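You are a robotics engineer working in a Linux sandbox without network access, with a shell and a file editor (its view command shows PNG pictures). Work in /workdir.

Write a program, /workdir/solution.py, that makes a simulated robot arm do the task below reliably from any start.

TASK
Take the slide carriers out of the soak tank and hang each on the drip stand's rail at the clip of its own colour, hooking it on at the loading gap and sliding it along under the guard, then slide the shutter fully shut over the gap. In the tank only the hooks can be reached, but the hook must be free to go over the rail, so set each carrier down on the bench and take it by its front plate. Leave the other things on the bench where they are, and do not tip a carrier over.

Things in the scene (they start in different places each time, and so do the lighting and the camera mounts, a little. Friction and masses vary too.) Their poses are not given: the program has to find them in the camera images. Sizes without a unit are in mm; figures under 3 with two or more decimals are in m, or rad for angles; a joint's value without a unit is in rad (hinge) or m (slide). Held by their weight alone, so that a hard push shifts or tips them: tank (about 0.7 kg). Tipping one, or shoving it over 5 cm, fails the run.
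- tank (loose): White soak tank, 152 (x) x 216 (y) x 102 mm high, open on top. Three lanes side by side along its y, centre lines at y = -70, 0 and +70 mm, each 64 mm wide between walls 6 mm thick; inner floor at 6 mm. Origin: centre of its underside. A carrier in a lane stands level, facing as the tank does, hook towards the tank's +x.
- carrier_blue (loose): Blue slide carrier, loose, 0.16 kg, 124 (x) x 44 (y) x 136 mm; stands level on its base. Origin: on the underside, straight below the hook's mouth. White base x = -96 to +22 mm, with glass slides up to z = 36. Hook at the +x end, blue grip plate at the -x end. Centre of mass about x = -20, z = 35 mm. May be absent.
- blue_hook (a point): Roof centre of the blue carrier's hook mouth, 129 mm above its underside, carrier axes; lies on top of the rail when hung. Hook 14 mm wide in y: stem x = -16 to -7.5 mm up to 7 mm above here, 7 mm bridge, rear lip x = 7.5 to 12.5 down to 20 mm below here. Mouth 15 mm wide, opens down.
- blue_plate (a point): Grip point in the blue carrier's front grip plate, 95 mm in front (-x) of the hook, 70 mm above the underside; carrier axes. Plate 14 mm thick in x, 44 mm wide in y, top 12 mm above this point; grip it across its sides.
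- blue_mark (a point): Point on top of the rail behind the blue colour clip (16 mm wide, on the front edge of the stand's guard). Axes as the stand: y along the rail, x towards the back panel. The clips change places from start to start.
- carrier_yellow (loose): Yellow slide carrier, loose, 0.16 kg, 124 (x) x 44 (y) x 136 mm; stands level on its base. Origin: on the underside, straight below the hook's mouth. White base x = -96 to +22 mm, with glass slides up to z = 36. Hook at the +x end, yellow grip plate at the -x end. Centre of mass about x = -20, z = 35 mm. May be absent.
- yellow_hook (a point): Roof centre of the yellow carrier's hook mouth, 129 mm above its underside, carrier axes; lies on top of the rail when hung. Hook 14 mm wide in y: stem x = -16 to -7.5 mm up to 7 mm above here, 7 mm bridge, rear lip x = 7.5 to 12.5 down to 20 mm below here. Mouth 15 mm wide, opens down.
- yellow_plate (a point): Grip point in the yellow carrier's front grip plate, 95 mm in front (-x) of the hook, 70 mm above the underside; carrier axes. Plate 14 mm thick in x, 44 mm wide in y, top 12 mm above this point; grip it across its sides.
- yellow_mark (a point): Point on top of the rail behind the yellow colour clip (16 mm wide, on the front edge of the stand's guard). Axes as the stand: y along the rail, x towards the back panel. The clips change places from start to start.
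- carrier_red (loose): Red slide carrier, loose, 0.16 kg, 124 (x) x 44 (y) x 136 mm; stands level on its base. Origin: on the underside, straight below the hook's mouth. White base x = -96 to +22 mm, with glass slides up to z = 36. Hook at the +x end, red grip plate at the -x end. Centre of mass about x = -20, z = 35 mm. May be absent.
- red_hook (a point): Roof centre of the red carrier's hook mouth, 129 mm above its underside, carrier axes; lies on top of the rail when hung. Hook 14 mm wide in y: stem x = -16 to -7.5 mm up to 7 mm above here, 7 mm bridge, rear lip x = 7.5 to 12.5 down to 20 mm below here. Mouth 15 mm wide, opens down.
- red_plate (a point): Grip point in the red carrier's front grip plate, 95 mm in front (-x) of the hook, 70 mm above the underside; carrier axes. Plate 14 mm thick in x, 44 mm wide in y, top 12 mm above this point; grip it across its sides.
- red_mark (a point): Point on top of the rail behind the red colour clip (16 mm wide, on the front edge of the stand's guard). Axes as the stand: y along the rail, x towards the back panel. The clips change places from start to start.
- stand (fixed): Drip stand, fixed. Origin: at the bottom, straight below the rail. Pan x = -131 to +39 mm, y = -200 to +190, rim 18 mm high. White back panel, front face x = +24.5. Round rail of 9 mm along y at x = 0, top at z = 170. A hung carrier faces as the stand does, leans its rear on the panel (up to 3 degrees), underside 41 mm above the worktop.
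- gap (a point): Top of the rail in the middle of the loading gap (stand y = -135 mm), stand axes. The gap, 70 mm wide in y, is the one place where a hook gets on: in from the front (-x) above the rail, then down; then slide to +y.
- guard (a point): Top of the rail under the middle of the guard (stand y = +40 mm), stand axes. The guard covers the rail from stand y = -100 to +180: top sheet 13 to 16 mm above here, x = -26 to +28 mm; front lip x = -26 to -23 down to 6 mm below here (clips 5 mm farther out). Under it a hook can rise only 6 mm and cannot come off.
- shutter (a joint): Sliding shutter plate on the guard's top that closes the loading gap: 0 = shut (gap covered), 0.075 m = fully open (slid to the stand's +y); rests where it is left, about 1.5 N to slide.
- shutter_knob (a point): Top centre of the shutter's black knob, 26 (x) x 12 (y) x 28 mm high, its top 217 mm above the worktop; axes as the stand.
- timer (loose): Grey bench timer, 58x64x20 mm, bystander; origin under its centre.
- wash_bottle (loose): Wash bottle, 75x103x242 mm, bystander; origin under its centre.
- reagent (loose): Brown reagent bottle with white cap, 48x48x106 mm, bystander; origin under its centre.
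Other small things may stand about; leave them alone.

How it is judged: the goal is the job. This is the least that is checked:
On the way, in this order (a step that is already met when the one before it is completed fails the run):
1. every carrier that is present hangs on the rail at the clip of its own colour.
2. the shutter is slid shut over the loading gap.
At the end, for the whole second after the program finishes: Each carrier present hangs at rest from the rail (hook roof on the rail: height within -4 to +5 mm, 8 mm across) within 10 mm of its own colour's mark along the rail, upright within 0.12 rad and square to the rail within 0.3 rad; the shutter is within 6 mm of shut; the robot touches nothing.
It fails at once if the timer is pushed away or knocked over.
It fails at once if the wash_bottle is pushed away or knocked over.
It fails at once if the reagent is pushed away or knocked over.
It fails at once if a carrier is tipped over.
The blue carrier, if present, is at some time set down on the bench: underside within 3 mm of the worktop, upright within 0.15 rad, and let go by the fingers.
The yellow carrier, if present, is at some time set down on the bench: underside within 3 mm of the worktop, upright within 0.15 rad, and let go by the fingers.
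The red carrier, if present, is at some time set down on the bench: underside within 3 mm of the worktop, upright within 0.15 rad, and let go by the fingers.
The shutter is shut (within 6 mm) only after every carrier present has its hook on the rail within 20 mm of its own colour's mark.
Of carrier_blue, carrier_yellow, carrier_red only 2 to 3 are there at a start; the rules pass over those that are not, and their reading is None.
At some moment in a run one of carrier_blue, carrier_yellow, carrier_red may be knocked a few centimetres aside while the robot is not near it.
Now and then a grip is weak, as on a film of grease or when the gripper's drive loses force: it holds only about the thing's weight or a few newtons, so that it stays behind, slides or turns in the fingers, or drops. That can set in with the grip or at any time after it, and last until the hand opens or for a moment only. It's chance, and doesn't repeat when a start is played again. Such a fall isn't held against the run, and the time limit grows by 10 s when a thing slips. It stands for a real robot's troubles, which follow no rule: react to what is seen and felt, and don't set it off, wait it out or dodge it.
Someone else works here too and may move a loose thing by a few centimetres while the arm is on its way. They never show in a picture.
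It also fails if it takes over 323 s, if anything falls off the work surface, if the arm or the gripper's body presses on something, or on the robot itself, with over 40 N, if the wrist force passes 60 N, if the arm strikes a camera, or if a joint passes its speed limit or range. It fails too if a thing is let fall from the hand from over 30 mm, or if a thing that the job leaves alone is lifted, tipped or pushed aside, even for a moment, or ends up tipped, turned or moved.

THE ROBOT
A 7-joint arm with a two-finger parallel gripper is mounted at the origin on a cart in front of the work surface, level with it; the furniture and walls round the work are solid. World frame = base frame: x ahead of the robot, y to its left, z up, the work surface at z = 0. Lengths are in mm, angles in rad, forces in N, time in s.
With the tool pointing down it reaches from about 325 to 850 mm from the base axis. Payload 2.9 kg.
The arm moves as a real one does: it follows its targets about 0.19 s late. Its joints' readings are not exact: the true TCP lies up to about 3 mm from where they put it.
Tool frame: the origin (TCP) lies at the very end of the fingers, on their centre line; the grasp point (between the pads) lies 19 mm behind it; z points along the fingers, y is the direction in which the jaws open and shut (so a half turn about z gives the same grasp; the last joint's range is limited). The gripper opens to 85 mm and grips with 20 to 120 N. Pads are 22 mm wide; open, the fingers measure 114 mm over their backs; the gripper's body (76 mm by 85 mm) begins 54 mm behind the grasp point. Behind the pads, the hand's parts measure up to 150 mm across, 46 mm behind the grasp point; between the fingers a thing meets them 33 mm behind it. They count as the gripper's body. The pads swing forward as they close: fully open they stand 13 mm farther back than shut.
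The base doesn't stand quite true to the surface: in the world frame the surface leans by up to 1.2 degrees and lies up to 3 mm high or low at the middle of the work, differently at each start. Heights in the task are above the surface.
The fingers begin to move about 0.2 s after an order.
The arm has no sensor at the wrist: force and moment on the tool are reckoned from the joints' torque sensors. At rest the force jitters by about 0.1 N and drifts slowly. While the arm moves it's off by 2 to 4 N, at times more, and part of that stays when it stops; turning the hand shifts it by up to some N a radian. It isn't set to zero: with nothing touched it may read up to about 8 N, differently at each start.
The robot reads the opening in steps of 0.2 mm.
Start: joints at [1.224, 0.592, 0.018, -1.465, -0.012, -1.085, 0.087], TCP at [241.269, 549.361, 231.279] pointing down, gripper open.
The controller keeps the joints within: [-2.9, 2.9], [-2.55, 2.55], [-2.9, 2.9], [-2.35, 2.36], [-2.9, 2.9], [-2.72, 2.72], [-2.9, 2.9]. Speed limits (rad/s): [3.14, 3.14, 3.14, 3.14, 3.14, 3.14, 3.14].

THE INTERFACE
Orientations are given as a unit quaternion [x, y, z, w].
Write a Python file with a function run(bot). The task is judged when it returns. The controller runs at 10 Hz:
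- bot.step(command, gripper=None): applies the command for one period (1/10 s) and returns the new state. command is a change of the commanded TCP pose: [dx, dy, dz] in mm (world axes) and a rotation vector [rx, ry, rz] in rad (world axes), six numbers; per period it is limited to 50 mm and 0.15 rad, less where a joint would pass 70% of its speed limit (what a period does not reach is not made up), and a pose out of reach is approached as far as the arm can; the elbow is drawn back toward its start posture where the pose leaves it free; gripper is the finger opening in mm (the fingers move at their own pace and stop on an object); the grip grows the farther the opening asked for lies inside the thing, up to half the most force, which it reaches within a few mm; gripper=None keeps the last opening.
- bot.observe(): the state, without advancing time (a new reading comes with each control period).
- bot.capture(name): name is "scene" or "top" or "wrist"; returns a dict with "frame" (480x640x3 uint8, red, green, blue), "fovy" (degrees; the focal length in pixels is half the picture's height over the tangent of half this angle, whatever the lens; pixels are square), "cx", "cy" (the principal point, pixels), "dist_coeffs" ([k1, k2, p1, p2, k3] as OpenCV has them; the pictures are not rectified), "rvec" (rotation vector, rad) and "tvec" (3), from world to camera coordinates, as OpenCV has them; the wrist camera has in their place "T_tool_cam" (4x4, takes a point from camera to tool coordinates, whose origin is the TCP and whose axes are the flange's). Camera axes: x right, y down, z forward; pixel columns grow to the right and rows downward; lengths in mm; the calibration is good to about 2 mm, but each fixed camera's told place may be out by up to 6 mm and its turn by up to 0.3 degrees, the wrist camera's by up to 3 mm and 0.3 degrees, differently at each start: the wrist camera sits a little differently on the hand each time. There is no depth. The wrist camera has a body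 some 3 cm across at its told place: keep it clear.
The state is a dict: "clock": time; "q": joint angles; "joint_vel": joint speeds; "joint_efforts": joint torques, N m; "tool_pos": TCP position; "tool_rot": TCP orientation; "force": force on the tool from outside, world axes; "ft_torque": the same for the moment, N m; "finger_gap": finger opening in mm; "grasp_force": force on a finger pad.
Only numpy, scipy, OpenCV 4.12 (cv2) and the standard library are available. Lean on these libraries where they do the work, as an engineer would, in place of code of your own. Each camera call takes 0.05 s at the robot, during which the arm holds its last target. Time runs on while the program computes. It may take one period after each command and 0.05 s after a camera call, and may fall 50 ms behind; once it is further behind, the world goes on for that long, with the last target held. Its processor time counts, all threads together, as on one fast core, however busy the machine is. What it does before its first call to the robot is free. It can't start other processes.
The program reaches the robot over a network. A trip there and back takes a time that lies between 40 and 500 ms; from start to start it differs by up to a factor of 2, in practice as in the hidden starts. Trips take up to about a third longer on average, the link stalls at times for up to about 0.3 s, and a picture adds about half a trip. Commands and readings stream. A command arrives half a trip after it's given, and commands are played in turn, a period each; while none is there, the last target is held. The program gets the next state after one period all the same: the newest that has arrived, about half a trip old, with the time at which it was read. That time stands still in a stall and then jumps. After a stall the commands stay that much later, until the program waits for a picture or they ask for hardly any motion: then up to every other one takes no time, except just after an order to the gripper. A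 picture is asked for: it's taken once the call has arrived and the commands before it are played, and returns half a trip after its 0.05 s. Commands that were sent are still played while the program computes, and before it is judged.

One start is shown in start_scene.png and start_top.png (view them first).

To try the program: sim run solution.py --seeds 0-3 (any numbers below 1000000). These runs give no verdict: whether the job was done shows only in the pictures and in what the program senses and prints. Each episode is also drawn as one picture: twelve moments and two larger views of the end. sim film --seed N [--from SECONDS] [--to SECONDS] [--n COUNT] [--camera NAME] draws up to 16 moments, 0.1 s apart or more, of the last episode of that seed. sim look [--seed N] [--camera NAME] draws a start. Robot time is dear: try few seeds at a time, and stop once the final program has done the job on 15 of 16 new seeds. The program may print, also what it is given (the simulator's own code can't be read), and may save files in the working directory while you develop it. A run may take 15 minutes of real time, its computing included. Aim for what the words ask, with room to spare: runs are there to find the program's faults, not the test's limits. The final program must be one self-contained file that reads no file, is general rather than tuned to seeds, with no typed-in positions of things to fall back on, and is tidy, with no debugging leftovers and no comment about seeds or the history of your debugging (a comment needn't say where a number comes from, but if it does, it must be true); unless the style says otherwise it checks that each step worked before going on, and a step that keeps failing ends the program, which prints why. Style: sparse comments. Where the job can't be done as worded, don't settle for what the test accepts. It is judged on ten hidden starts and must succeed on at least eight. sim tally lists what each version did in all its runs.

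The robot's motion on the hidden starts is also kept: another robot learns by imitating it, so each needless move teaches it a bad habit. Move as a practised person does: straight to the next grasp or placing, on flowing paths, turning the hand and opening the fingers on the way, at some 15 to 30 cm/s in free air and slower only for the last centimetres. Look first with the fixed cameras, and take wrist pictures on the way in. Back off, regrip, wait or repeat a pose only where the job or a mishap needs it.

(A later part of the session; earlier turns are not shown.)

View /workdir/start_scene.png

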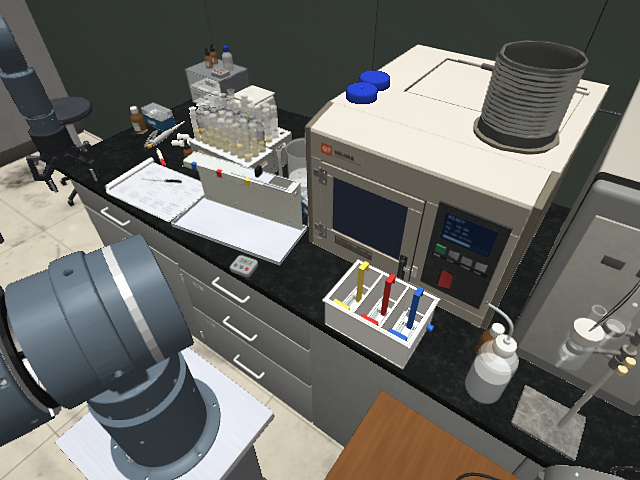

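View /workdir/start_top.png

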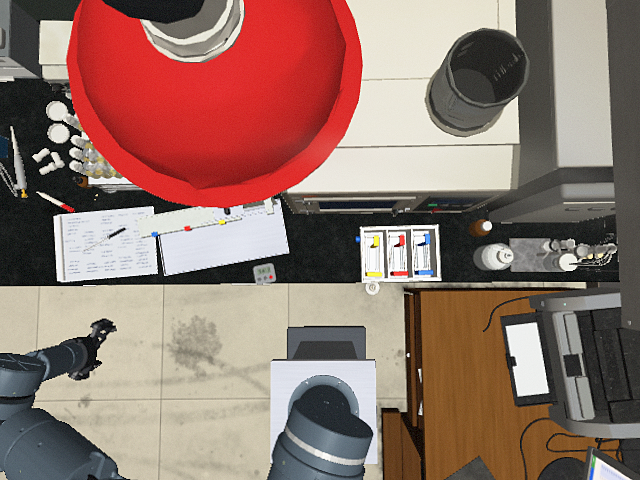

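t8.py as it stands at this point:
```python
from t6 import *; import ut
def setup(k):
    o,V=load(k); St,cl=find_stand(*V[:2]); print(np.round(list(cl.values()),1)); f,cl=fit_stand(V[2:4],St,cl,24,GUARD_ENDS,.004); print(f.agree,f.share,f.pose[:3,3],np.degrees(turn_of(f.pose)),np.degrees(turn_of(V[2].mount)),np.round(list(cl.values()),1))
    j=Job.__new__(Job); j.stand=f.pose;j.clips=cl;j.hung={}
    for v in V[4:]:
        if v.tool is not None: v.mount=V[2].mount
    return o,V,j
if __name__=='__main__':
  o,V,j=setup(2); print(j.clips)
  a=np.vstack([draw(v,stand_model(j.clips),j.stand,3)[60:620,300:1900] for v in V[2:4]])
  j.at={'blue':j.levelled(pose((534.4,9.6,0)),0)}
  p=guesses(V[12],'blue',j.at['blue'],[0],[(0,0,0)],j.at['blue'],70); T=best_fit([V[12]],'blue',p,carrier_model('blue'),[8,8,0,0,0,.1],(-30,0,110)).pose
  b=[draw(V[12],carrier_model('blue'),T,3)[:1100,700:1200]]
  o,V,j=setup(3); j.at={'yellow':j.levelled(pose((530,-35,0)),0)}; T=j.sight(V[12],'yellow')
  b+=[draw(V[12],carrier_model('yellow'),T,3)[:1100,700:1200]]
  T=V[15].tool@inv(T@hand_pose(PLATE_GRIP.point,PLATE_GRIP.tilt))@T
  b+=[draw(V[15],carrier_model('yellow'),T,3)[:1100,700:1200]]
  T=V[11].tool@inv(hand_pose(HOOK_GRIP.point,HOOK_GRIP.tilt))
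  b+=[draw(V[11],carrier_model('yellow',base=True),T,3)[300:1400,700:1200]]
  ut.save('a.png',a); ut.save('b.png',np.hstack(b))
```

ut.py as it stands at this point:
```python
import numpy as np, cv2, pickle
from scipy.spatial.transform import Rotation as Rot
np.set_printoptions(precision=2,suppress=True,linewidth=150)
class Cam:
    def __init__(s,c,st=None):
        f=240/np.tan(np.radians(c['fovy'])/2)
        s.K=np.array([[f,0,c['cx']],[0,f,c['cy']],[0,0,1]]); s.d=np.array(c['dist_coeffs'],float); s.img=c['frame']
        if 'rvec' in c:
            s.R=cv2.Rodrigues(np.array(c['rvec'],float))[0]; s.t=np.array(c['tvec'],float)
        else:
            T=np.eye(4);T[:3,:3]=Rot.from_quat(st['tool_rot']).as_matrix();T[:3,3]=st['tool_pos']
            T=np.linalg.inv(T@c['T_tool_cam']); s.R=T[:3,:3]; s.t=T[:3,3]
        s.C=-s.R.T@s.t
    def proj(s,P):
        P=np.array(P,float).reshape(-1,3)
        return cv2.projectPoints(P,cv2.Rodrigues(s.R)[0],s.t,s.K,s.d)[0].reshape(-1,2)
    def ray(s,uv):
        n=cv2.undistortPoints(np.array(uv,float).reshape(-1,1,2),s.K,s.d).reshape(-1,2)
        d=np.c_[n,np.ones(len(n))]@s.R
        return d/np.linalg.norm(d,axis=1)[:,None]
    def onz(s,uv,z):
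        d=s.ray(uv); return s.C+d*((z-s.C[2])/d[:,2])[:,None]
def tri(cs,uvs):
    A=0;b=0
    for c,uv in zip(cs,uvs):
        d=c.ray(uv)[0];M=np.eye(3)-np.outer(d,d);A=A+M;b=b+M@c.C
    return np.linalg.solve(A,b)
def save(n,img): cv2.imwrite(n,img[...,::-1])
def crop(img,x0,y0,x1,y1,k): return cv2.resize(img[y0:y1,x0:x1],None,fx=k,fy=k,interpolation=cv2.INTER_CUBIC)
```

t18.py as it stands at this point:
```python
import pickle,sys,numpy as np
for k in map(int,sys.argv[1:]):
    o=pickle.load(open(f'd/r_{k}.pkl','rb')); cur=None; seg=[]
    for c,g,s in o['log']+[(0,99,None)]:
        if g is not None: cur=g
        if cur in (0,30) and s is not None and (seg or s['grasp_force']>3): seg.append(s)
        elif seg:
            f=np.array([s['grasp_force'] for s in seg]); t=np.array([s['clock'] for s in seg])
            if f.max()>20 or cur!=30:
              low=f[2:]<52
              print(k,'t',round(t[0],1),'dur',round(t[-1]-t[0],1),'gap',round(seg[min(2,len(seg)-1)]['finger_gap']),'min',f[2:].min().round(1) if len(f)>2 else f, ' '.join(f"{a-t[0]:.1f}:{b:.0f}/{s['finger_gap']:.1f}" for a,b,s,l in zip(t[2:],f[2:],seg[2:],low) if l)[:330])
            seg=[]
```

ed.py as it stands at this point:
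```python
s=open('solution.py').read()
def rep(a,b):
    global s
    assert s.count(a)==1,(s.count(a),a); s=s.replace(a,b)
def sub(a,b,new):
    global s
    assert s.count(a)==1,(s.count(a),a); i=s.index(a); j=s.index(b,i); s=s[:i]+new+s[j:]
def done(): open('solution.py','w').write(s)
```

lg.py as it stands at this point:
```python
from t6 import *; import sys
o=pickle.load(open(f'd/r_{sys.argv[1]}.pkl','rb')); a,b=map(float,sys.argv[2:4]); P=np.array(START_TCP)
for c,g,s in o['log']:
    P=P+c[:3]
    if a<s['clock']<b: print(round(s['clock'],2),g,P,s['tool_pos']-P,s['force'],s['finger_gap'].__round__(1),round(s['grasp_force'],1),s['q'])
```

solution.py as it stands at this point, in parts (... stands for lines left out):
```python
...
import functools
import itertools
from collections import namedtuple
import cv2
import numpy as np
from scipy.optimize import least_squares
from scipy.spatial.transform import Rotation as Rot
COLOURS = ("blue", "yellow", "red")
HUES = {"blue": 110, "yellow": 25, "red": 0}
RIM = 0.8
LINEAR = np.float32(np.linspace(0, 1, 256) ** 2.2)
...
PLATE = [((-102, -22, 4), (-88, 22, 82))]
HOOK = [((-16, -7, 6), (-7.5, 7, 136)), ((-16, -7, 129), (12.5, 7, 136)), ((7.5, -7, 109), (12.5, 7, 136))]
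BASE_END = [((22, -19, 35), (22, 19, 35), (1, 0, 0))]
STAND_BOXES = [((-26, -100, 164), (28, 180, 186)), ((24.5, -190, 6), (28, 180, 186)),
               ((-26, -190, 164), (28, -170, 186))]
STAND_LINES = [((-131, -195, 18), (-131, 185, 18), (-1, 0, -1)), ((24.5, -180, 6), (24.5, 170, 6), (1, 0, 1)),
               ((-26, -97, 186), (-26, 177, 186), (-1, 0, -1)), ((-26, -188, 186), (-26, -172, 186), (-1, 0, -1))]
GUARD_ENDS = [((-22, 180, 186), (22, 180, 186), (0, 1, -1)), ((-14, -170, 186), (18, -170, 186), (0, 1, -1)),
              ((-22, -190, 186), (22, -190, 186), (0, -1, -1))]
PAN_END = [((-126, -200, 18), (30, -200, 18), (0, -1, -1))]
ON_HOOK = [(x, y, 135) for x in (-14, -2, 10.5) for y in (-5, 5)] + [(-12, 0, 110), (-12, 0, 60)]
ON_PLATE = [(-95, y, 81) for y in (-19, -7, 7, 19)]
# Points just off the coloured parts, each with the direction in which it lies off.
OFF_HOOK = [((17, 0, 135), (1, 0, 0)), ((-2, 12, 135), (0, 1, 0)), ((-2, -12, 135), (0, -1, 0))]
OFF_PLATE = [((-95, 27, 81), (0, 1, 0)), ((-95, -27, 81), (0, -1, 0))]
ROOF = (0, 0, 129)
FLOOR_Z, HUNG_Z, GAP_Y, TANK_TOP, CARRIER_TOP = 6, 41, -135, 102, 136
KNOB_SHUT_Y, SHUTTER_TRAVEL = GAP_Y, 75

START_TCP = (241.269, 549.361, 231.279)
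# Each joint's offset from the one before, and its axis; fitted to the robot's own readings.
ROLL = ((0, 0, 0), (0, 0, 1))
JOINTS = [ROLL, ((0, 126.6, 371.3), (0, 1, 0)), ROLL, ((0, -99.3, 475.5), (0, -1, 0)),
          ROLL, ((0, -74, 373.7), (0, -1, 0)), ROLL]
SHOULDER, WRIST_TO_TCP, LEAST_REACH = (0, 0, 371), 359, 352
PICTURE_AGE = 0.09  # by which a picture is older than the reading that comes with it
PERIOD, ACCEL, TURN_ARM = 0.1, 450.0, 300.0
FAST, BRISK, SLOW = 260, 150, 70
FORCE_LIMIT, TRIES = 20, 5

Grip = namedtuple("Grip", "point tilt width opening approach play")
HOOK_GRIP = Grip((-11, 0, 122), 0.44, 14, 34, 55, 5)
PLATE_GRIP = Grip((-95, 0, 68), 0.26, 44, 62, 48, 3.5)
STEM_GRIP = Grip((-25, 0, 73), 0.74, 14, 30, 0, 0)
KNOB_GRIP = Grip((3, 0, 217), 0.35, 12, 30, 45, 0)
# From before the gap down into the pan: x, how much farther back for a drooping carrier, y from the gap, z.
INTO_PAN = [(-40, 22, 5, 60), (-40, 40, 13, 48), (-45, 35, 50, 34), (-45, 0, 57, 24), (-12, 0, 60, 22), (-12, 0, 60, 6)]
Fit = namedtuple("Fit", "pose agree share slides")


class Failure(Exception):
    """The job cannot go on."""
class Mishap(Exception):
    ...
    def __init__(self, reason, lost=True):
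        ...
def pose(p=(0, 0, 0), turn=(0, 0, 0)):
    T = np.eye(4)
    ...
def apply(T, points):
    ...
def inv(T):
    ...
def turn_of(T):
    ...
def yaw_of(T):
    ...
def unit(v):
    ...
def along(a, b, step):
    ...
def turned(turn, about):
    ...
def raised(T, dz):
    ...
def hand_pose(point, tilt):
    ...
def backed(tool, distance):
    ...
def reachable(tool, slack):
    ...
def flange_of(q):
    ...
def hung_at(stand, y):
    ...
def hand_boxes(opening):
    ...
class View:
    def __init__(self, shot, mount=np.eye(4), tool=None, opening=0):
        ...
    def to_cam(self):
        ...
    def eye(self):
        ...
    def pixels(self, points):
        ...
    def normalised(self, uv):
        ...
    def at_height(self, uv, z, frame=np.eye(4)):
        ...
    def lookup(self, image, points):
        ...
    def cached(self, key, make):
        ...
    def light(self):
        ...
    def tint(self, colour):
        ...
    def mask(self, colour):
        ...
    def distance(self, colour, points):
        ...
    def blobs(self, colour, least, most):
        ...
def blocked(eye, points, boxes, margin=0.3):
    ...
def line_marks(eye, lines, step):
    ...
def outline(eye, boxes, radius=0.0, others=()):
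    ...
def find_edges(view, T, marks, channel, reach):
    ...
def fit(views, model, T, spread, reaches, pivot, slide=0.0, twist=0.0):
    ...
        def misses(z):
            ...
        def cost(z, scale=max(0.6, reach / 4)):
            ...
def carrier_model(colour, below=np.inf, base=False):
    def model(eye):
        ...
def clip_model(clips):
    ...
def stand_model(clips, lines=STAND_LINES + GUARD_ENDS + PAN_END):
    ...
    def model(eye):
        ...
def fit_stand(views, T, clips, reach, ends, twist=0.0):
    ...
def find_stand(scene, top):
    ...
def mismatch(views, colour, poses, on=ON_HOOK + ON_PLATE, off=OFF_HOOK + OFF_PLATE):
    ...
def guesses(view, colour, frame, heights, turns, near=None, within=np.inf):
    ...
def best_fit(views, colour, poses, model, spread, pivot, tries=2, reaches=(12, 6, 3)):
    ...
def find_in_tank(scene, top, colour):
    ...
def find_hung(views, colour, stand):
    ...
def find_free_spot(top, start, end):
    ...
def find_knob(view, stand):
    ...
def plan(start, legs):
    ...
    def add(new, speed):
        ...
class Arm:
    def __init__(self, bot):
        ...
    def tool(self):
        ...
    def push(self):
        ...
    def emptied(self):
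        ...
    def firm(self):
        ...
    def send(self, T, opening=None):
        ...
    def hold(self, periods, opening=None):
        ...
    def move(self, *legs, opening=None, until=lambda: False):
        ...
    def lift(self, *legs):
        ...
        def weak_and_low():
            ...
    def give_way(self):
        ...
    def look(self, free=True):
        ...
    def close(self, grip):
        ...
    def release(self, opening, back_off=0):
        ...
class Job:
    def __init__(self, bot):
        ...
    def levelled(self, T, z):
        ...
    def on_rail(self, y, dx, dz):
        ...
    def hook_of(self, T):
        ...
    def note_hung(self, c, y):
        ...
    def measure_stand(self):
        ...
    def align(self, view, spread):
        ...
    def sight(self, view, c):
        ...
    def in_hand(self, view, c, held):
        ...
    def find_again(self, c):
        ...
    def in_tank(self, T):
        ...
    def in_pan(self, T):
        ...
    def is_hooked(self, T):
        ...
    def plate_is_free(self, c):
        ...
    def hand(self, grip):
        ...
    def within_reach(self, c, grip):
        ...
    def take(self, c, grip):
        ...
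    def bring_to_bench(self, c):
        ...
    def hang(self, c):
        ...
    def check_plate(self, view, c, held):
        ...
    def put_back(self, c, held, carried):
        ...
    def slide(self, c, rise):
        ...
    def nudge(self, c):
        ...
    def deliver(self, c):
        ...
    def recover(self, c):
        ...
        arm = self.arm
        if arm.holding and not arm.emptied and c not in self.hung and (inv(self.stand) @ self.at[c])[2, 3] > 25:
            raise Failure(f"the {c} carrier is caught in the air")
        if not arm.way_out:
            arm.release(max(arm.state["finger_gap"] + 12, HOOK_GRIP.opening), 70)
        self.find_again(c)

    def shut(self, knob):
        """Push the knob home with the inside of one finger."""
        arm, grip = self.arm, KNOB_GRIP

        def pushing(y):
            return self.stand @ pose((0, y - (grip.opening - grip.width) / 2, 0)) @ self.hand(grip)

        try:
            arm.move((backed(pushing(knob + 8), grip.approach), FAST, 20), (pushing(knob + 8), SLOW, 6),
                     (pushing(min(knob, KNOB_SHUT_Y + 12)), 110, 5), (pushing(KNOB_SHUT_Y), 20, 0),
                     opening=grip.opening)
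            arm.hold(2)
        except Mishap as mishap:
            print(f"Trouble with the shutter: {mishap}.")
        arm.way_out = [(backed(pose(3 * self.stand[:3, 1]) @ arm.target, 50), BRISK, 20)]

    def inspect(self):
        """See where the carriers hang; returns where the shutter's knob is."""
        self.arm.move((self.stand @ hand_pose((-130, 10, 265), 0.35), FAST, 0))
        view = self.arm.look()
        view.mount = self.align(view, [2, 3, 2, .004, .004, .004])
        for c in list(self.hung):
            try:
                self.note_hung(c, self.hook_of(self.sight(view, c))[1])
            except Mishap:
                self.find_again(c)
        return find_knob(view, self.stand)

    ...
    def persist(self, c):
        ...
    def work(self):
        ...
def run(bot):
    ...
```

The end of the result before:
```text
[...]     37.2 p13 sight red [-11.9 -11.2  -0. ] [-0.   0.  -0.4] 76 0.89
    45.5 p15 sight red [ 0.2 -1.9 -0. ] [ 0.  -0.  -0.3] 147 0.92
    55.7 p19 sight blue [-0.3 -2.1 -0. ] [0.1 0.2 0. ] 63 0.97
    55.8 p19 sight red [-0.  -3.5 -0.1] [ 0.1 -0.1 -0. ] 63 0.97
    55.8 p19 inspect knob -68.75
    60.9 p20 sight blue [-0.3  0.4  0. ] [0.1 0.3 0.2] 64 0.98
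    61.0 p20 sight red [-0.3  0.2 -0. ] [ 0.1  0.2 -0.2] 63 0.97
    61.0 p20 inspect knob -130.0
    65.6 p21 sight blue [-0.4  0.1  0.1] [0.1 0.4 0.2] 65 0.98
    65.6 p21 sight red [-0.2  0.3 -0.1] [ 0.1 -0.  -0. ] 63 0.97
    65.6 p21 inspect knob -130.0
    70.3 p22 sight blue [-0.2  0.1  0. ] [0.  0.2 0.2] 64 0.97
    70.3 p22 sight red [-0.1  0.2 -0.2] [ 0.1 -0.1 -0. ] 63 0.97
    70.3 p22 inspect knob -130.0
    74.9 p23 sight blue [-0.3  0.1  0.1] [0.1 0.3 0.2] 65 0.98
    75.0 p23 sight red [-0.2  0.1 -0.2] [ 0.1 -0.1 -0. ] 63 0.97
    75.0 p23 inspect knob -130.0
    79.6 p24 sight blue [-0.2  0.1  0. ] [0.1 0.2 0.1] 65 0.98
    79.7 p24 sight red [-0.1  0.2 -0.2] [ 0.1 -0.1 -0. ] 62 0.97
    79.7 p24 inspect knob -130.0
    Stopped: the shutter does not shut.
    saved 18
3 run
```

```bash
cd /workdir && cat > t24.py <<'E'
from t8 import *; import ut
ims=[]
for k,i in ((18,20),(18,24),(17,17),(16,17)):
    o,V,j=setup(k); v=V[i]; v.mount=j.align(v,[2,3,2,.004,.004,.004])
    ims.append(cv2.resize(v.rgb[:140,400:],None,fx=4,fy=4,interpolation=cv2.INTER_CUBIC))
    print(k,find_knob(v,j.stand))
    if i!=24:
      for c,g,s in o['log']:
        p=apply(inv(j.stand),s['tool_pos'])
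        if p[2]<205 and p[0]>0 and p[1]<-130 and s['clock']<62: print('  ',round(s['clock'],1),p,j.stand[:3,:3].T@s['force'],round(s['grasp_force'],1))
      print('side',)
ut.save('a.png',np.vstack([np.hstack(ims[:2]),np.hstack(ims[2:])]))
E
python3 t24.py; python3 t18.py 14 18
```

View /workdir/a.png

```text
[ 45.4 140.4 -44.6]
823 0.9751184834123223 [574.51 290.42   2.08] [-0.73 -0.13 11.93] [0.01 0.11 0.37] [ 44.3 139.1 -47.1]
18 -130.25
   58.2 [  10.06 -130.11  198.36] [-5.88  1.58  0.01] 0.7
   58.3 [  10.21 -135.59  198.79] [-5.8  2.1  0. ] 0.7
   58.3 [  10.25 -138.34  198.76] [-6.02  2.    1.59] 0.6
   58.5 [  10.34 -140.28  198.69] [-7.43  6.29  3.21] 0.6
   58.5 [  10.45 -140.3   198.6 ] [-8.25 10.5   4.42] 0.6
   58.7 [  10.51 -140.3   198.56] [-8.51 12.99  4.41] 0.6
   58.8 [  10.52 -140.29  198.55] [-8.53 13.56  4.48] 0.6
   58.9 [  10.51 -140.28  198.56] [-7.66 13.19  3.21] 0.4
   59.0 [  10.46 -140.23  199.41] [-5.69 12.01 -1.29] 0.0
   59.0 [  10.7  -140.18  200.73] [-6.46 11.36 -1.71] 0.0
side
[ 45.4 140.4 -44.6]
823 0.9751184834123223 [574.51 290.42   2.08] [-0.73 -0.13 11.93] [0.01 0.11 0.37] [ 44.3 139.1 -47.1]
18 -130.25
[-47.6  49.6 138.6]
800 0.936768149882904 [582.13 306.51  -3.71] [-0.31  0.26  5.85] [0.04 0.18 0.04] [-49.8  45.9 133.4]
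17 -133.25
   53.0 [  10.64 -131.5   198.82] [-2.26  1.29 -7.17] 0.7
   53.1 [  10.7  -136.63  198.8 ] [-2.8   1.7  -5.94] 0.7
   53.2 [  10.75 -139.35  198.77] [-2.67  1.71 -4.5 ] 0.6
   53.3 [  10.81 -141.28  198.71] [-2.02  1.54 -4.36] 0.6
   53.4 [  10.81 -142.59  198.7 ] [-1.7   1.69 -3.88] 0.6
   53.5 [  10.81 -143.65  198.7 ] [-1.26  1.63 -4.02] 0.6
   53.6 [  10.8  -143.71  198.73] [-0.43  2.39 -5.98] 1.0
   53.7 [  10.54 -143.7   199.72] [-1.12  1.3  -8.05] 0.7
   53.8 [  11.55 -143.63  204.09] [-0.   -0.88 -7.02] 0.1
side
[ 46.6 145.1 -51. ]
812 0.9564193168433451 [565.41 309.73  -0.36] [-0.4   0.99 10.67] [0.02 0.34 0.26] [ 42.7 139.9 -53.4]
16 -133.0
   51.9 [  10.36 -135.32  198.69] [-1.16  2.93  0.03] 0.7
   52.0 [  10.41 -139.01  198.66] [-1.93  2.97  1.51] 0.7
   52.0 [  10.46 -141.34  198.62] [-2.05  3.38  2.13] 0.6
   52.1 [  10.5 -143.1  198.6] [-1.63  3.22  2.14] 0.6
   52.2 [  10.5  -144.31  198.6 ] [-1.34  3.41  2.1 ] 0.6
   52.3 [  10.5  -144.45  198.59] [-1.45  4.21  2.61] 0.9
   52.5 [  10.5  -144.47  198.58] [-1.53  5.2   3.04] 1.5
   52.5 [  10.4  -144.48  198.74] [ 0.77  4.63 -1.33] 1.2
   52.6 [  10.7  -144.45  201.95] [-1.71  2.36 -1.63] 0.8
side
14 t 9.5 dur 4.0 gap 13 min 58.3 
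14 t 16.9 dur 0.4 gap 43 min 7.1 0.3:20/43.8 0.4:7/44.0
14 t 20.4 dur 6.9 gap 43 min 61.3 
14 t 33.6 dur 4.6 gap 13 min 58.4 
14 t 41.6 dur 6.1 gap 43 min 61.4 
18 t 9.8 dur 3.9 gap 13 min 58.6 
18 t 17.3 dur 0.9 gap 43 min 61.2 
18 t 22.5 dur 0.2 gap 44 min 8.2 0.2:26/43.6 0.2:8/43.8
18 t 26.0 dur 7.0 gap 43 min 61.2 
18 t 39.0 dur 4.4 gap 13 min 58.5 
18 t 46.9 dur 6.5 gap 43 min 61.3
```

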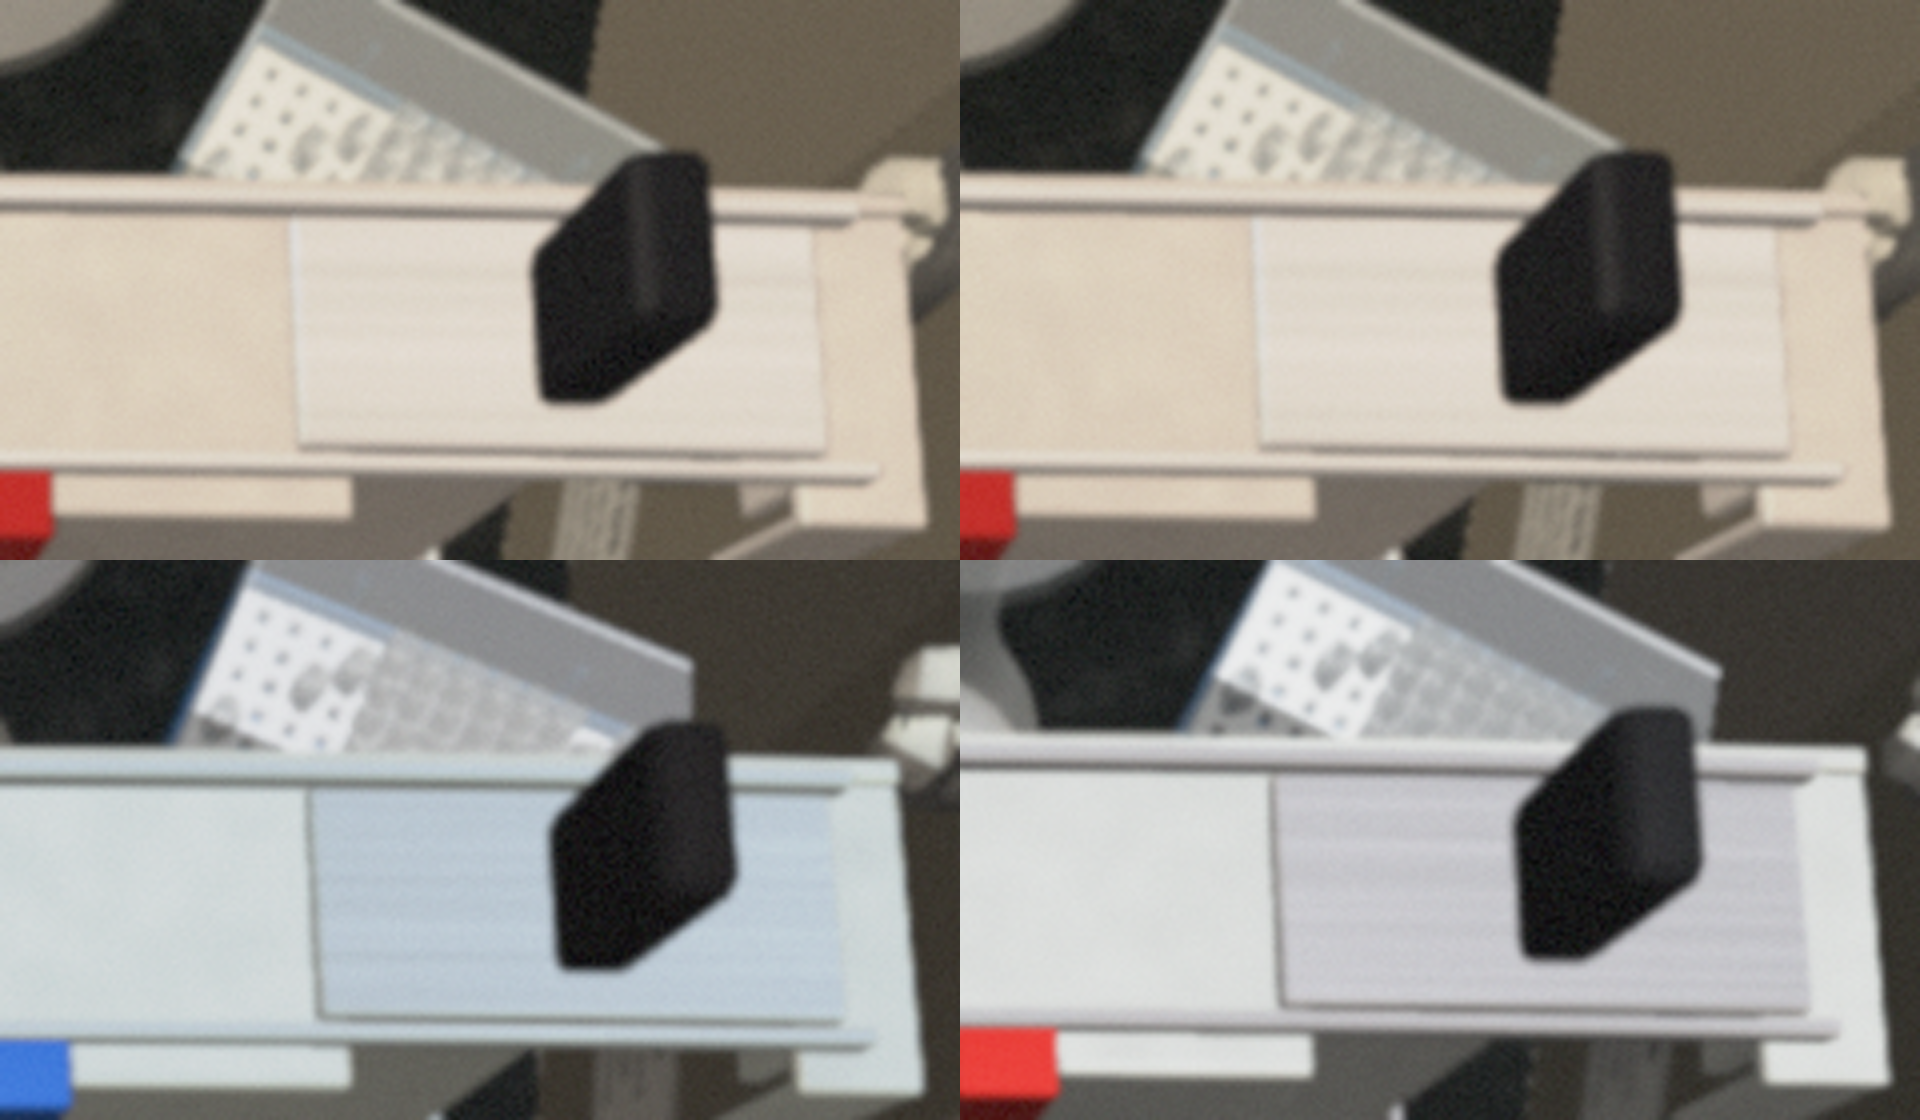

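```bash
cd /workdir && cat > e8.py <<'E'
from ed import *
rep("KNOB_GRIP = Grip((3, 0, 217), 0.35, 12, 30, 45, 0)\n","")
sub("    def shut(self, knob):","    def inspect(",'''    def shut(self, knob):
        """Push the knob home with the back of the shut fingers, which keeps the hand away from the stand's end."""
        arm = self.arm

        def pushing(y):
            return self.stand @ hand_pose((3, y + self.side + KNOB_TO_TCP, 217), 0.35)

        try:
            arm.move((backed(pushing(knob + 8), 45), FAST, 20), (pushing(knob + 8), SLOW, 6),
                     (pushing(min(knob, KNOB_SHUT_Y + 12)), 110, 5), (pushing(KNOB_SHUT_Y), 20, 0))
            arm.hold(2)
        except Mishap as mishap:
            print(f"Trouble with the shutter: {mishap}.")
        arm.way_out = [(backed(pose(5 * self.stand[:3, 1]) @ arm.target, 50), BRISK, 20)]

''')
rep("hand_pose((-130, 10, 265), 0.35), FAST, 0))","hand_pose((-130, 10, 265), 0.35), FAST, 0), opening=0)")
rep("KNOB_SHUT_Y, SHUTTER_TRAVEL = GAP_Y, 75","KNOB_SHUT_Y, KNOB_TO_TCP, SHUTTER_TRAVEL = GAP_Y, 20.5, 75")
done()
E
python3 e8.py; cat > devk.py <<'E'
import sys; sys.path.insert(0,'/workdir')
import numpy as np, solution as S, dev
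def work(self):
    arm=self.arm; self.side=0
    knob=self.inspect(); self.shut(knob); self.inspect()
    self.shut(-128); arm.way_out=[]; f0=arm.state['force'].copy()
    for i in range(60):
        arm.send(S.pose(-0.4*self.stand[:3,1])@arm.target)
        f=self.stand[:3,:3].T@(arm.state['force']-f0)
        print(S.apply(S.inv(self.stand),arm.state['tool_pos']),f,arm.state['finger_gap'])
        if np.linalg.norm(f)>7: break
    arm.way_out=[(S.backed(S.pose(8*self.stand[:3,1])@arm.target,50),150,20)]
    self.inspect(); return {}
S.Job.work=work
run=dev.run
E
sim run devk.py --seeds 23; python3 lg.py 19 7.5 13 | cut -c1-95
```

```text
seed 23: ran (18.67 s, 0.47 s of it while the program computed)
  peaks (forces smoothed over 0.04 s; joint_speed as a share of its limit): {'wrist_N': 10.36, 'joint_speed': 0.22}
  printed:
    5.5 p3 measure_stand [575.  289.4   1.6] [-0.8 -0.1 12.1] 816 0.97 [ 45.4 140.4 -46.4]
    7.0 p4 inspect knob -68.75
    12.1 p5 inspect knob -133.0
    [  11.6 -113.4  200. ] [0.2 0.3 0.3] 0.0
    [  11.6 -113.7  200. ] [0.3 0.4 0.2] 0.0
    [  11.6 -113.7  199.9] [0.3 0.3 0.1] 0.0
    [  11.  -114.   199.5] [1.8 1.1 1.2] -0.0
    [  10.3 -114.4  198.9] [2.6 2.1 2.4] -0.0
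    [  10.3 -114.4  198.9] [2.3 3.4 2.9] -0.0
    [  10.3 -114.5  198.9] [2.2 5.1 4.4] -0.0
    17.3 p6 inspect knob -133.25
    The shutter is shut; mm from the clips: 
    saved 19
seed 23 drawn, picture: /workdir/pics/film_40_23.png
1 run
7.53 None [504.4  266.25 246.43] [-52.06  10.93   2.01] [-5.86 -3.72  0.87] 0.0 0.0 [ 1.08  0.4
7.63 None [524.46 262.32 245.62] [-67.27  14.26   3.83] [-6.48 -2.67  1.16] 0.0 0.0 [ 1.06  0.4
7.73 None [542.49 258.79 244.9 ] [-77.86  15.51   3.96] [-6.81 -1.99  2.08] 0.0 0.0 [ 1.04  0.4
7.83 None [556.99 256.03 243.77] [-80.43  15.65   4.62] [-6.99 -2.11  1.51] 0.0 0.0 [ 1.    0.4
7.93 None [568.73 254.12 240.43] [-76.87  14.39   7.4 ] [-7.23 -1.34  2.13] 0.0 0.0 [ 0.95  0.4
8.03 None [577.55 253.24 233.87] [-67.87  11.72  13.03] [-6.87 -2.03  1.92] 0.0 0.0 [ 0.9   0.4
8.13 None [582.84 253.23 226.09] [-54.65   7.76  19.71] [-6.51 -1.76  1.92] 0.0 0.0 [ 0.85  0.4
8.22 None [585.76 253.58 219.12] [-42.13   3.96  25.49] [-6.26 -1.08  1.64] 0.0 0.0 [ 0.81  0.5
8.33 None [588.06 253.98 212.74] [-28.91   0.38  29.68] [-6.47 -1.8   2.05] 0.0 0.0 [ 0.77  0.5
8.43 None [590.33 253.66 206.87] [-21.04  -1.05  31.71] [-5.5  -1.79  2.03] 0.0 0.0 [ 0.74  0.5
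8.53 None [592.41 250.98 202.88] [-17.29  -0.19  27.52] [-4.22 -1.16  2.55] 0.0 0.0 [ 0.72  0.5
8.63 None [594.26 244.87 201.53] [-14.8    6.08  21.27] [-5.32 -1.48  2.27] 0.0 0.0 [ 0.71  0.5
8.73 None [596.23 235.91 201.51] [-12.18  16.76  15.34] [-5.14 -0.99  2.64] 0.0 0.0 [ 0.71  0.5
8.83 None [598.43 225.66 201.65] [-11.34  27.67   9.48] [-5.44 -0.98  2.2 ] 0.0 0.0 [ 0.7   0.5
8.93 None [600.67 215.2  201.8 ] [-10.35  37.71   4.82] [-5.85 -0.51  1.88] 0.0 0.0 [ 0.69  0.5
9.03 None [602.86 204.96 201.94] [-9.16 45.61  2.63] [-5.95 -0.22  1.16] 0.0 0.0 [ 0.68  0.6  -
9.13 None [604.75 196.15 202.06] [-6.43 48.76  2.32] [-6.47  1.88  2.83] -0.0 0.7 [ 0.67  0.6  
9.23 None [605.99 190.37 202.14] [-7.05 44.54 -2.07] [-4.59  1.67  2.58] -0.0 0.9 [ 0.64  0.6  
9.33 None [606.64 187.35 202.19] [-7.62 35.89 -5.16] [-4.25  1.6   0.64] -0.0 0.8 [ 0.62  0.59 
9.43 None [607.07 185.35 202.21] [-6.35 27.24 -3.83] [-5.4   0.77 -0.88] -0.0 0.8 [ 0.6   0.58 
9.53 None [607.44 183.59 202.24] [-4.6  20.12 -1.67] [-6.45  0.93 -0.41] -0.0 0.8 [ 0.58  0.58 
9.62 None [607.69 182.45 202.26] [-2.82 13.46 -0.22] [-6.44  0.46  0.12] -0.0 0.7 [ 0.56  0.57 
9.73 None [607.76 182.12 202.26] [-1.64  8.29  0.12] [-6.54  0.7   0.3 ] -0.0 0.7 [ 0.55  0.57 
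9.83 None [607.76 182.12 202.26] [-0.99  5.36  0.09] [-7.03  0.67  1.95] -0.0 0.6 [ 0.54  0.57 
9.93 None [607.76 182.12 202.26] [-0.55  3.32  0.08] [-7.21  0.6   2.47] -0.0 0.6 [ 0.53  0.56 
10.04 None [606.57 182.25 205.37] [ 1.    1.52 -3.02] [-6.63  0.82  2.18] -0.0 0.6 [ 0.53  0.56
10.13 None [604.2  182.5  211.57] [ 3.55  0.4  -9.2 ] [-6.27  0.95  2.27] -0.0 0.6 [ 0.53  0.56
10.23 None [600.43 182.92 221.36] [  7.37  -0.28 -19.  ] [-5.96  0.82  2.47] -0.0 0.6 [ 0.53  0
10.33 None [595.34 183.91 232.58] [ 12.46  -1.21 -29.38] [-5.38 -0.62 -0.07] -0.0 0.2 [ 0.53  0
10.43 None [588.36 186.56 241.92] [ 20.43  -3.37 -34.46] [-4.46 -0.99 -0.73] 0.0 0.0 [ 0.53  0.
10.53 None [579.25 191.52 247.21] [ 25.47  -8.73 -33.69] [-4.05 -2.02 -0.46] 0.0 0.0 [ 0.53  0.
10.63 None [568.21 198.54 248.87] [ 31.23 -15.36 -25.44] [-4.18 -2.31 -0.19] 0.0 0.0 [ 0.54  0.
10.72 None [554.54 207.64 249.  ] [ 39.95 -22.38 -15.2 ] [-5.17 -2.32 -0.06] 0.0 0.0 [ 0.56  0.
10.83 0 [537.42 219.1  248.93] [ 50.44 -29.48  -4.58] [-3.65 -3.11  0.19] 0.0 0.0 [ 0.58  0.48 
10.93 0 [517.77 232.25 248.84] [ 59.51 -37.41  -0.9 ] [-3.06 -2.94  1.02] 0.0 0.0 [ 0.61  0.47 
11.03 0 [498.38 245.22 248.76] [ 65.79 -43.36  -0.01] [-2.47 -2.82  1.26] 0.0 0.0 [ 0.65  0.46 
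11.13 0 [481.84 256.29 248.69] [ 65.68 -46.05  -0.35] [-3.02 -3.4   0.98] 0.0 0.0 [ 0.7   0.45 
11.23 0 [468.96 264.91 248.63] [ 59.92 -44.04  -0.7 ] [-3.36 -3.34  1.74] 0.0 0.0 [ 0.76  0.44 
11.33 0 [459.77 271.06 248.59] [ 50.9  -37.29  -0.25] [-4.1  -3.24  1.7 ] 0.0 0.0 [ 0.82  0.43 
11.43 0 [454.25 274.75 248.57] [ 38.43 -29.    -0.1 ] [-4.16 -2.28  1.07] 0.0 0.0 [ 0.89  0.42 
11.53 0 [451.95 276.29 248.56] [ 26.5  -21.06  -0.01] [-3.47 -2.67  1.87] 0.0 0.0 [ 0.94  0.42 
11.63 0 [451.48 276.6  248.56] [ 13.64 -12.62  -0.03] [-3.87 -2.52  1.7 ] 0.0 0.0 [ 0.99  0.42 
11.73 None [451.48 276.6  248.56] [ 5.07 -7.   -0.07] [-3.85 -2.64  1.23] 0.0 0.0 [ 1.03  0.41 
11.83 None [451.48 276.6  248.56] [ 1.4  -2.94  0.27] [-3.57 -2.7   1.68] 0.0 0.0 [ 1.05  0.41 
11.93 None [451.48 276.6  248.56] [ 0.09 -1.24  0.52] [-3.61 -2.95  1.72] 0.0 0.0 [ 1.06  0.41 
12.22 None [454.34 274.89 248.47] [-2.76  1.24  0.83] [-3.67 -3.08  1.55] 0.0 0.0 [ 1.06  0.41 
12.32 None [460.04 271.49 248.29] [-8.38  4.8   1.04] [-3.74 -3.09  1.51] 0.0 0.0 [ 1.06  0.41 
12.42 None [469.53 265.81 248.  ] [-17.8   10.53   1.35] [-3.91 -2.92  1.53] 0.0 0.0 [ 1.06  0.
12.53 None [482.82 257.86 247.59] [-27.95  13.52   1.7 ] [-5.08 -0.48  1.67] 0.0 0.0 [ 1.05  0.
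12.62 None [499.89 247.65 247.07] [-39.37  17.79   1.21] [-5.89 -0.57  0.39] 0.0 0.0 [ 1.02  0.
12.73 None [519.73 235.78 246.46] [-46.82  24.67   2.96] [-6.29 -0.27  1.02] 0.0 0.0 [ 0.98  0.
12.78 None [539.45 223.99 245.86] [-59.48  32.79   3.52] [-6.49 -0.24  0.97] 0.0 0.0 [ 0.95  0.
12.78 None [556.28 213.93 245.34] [-76.31  42.85   4.04] [-6.49 -0.24  0.97] 0.0 0.0 [ 0.95  0.
```

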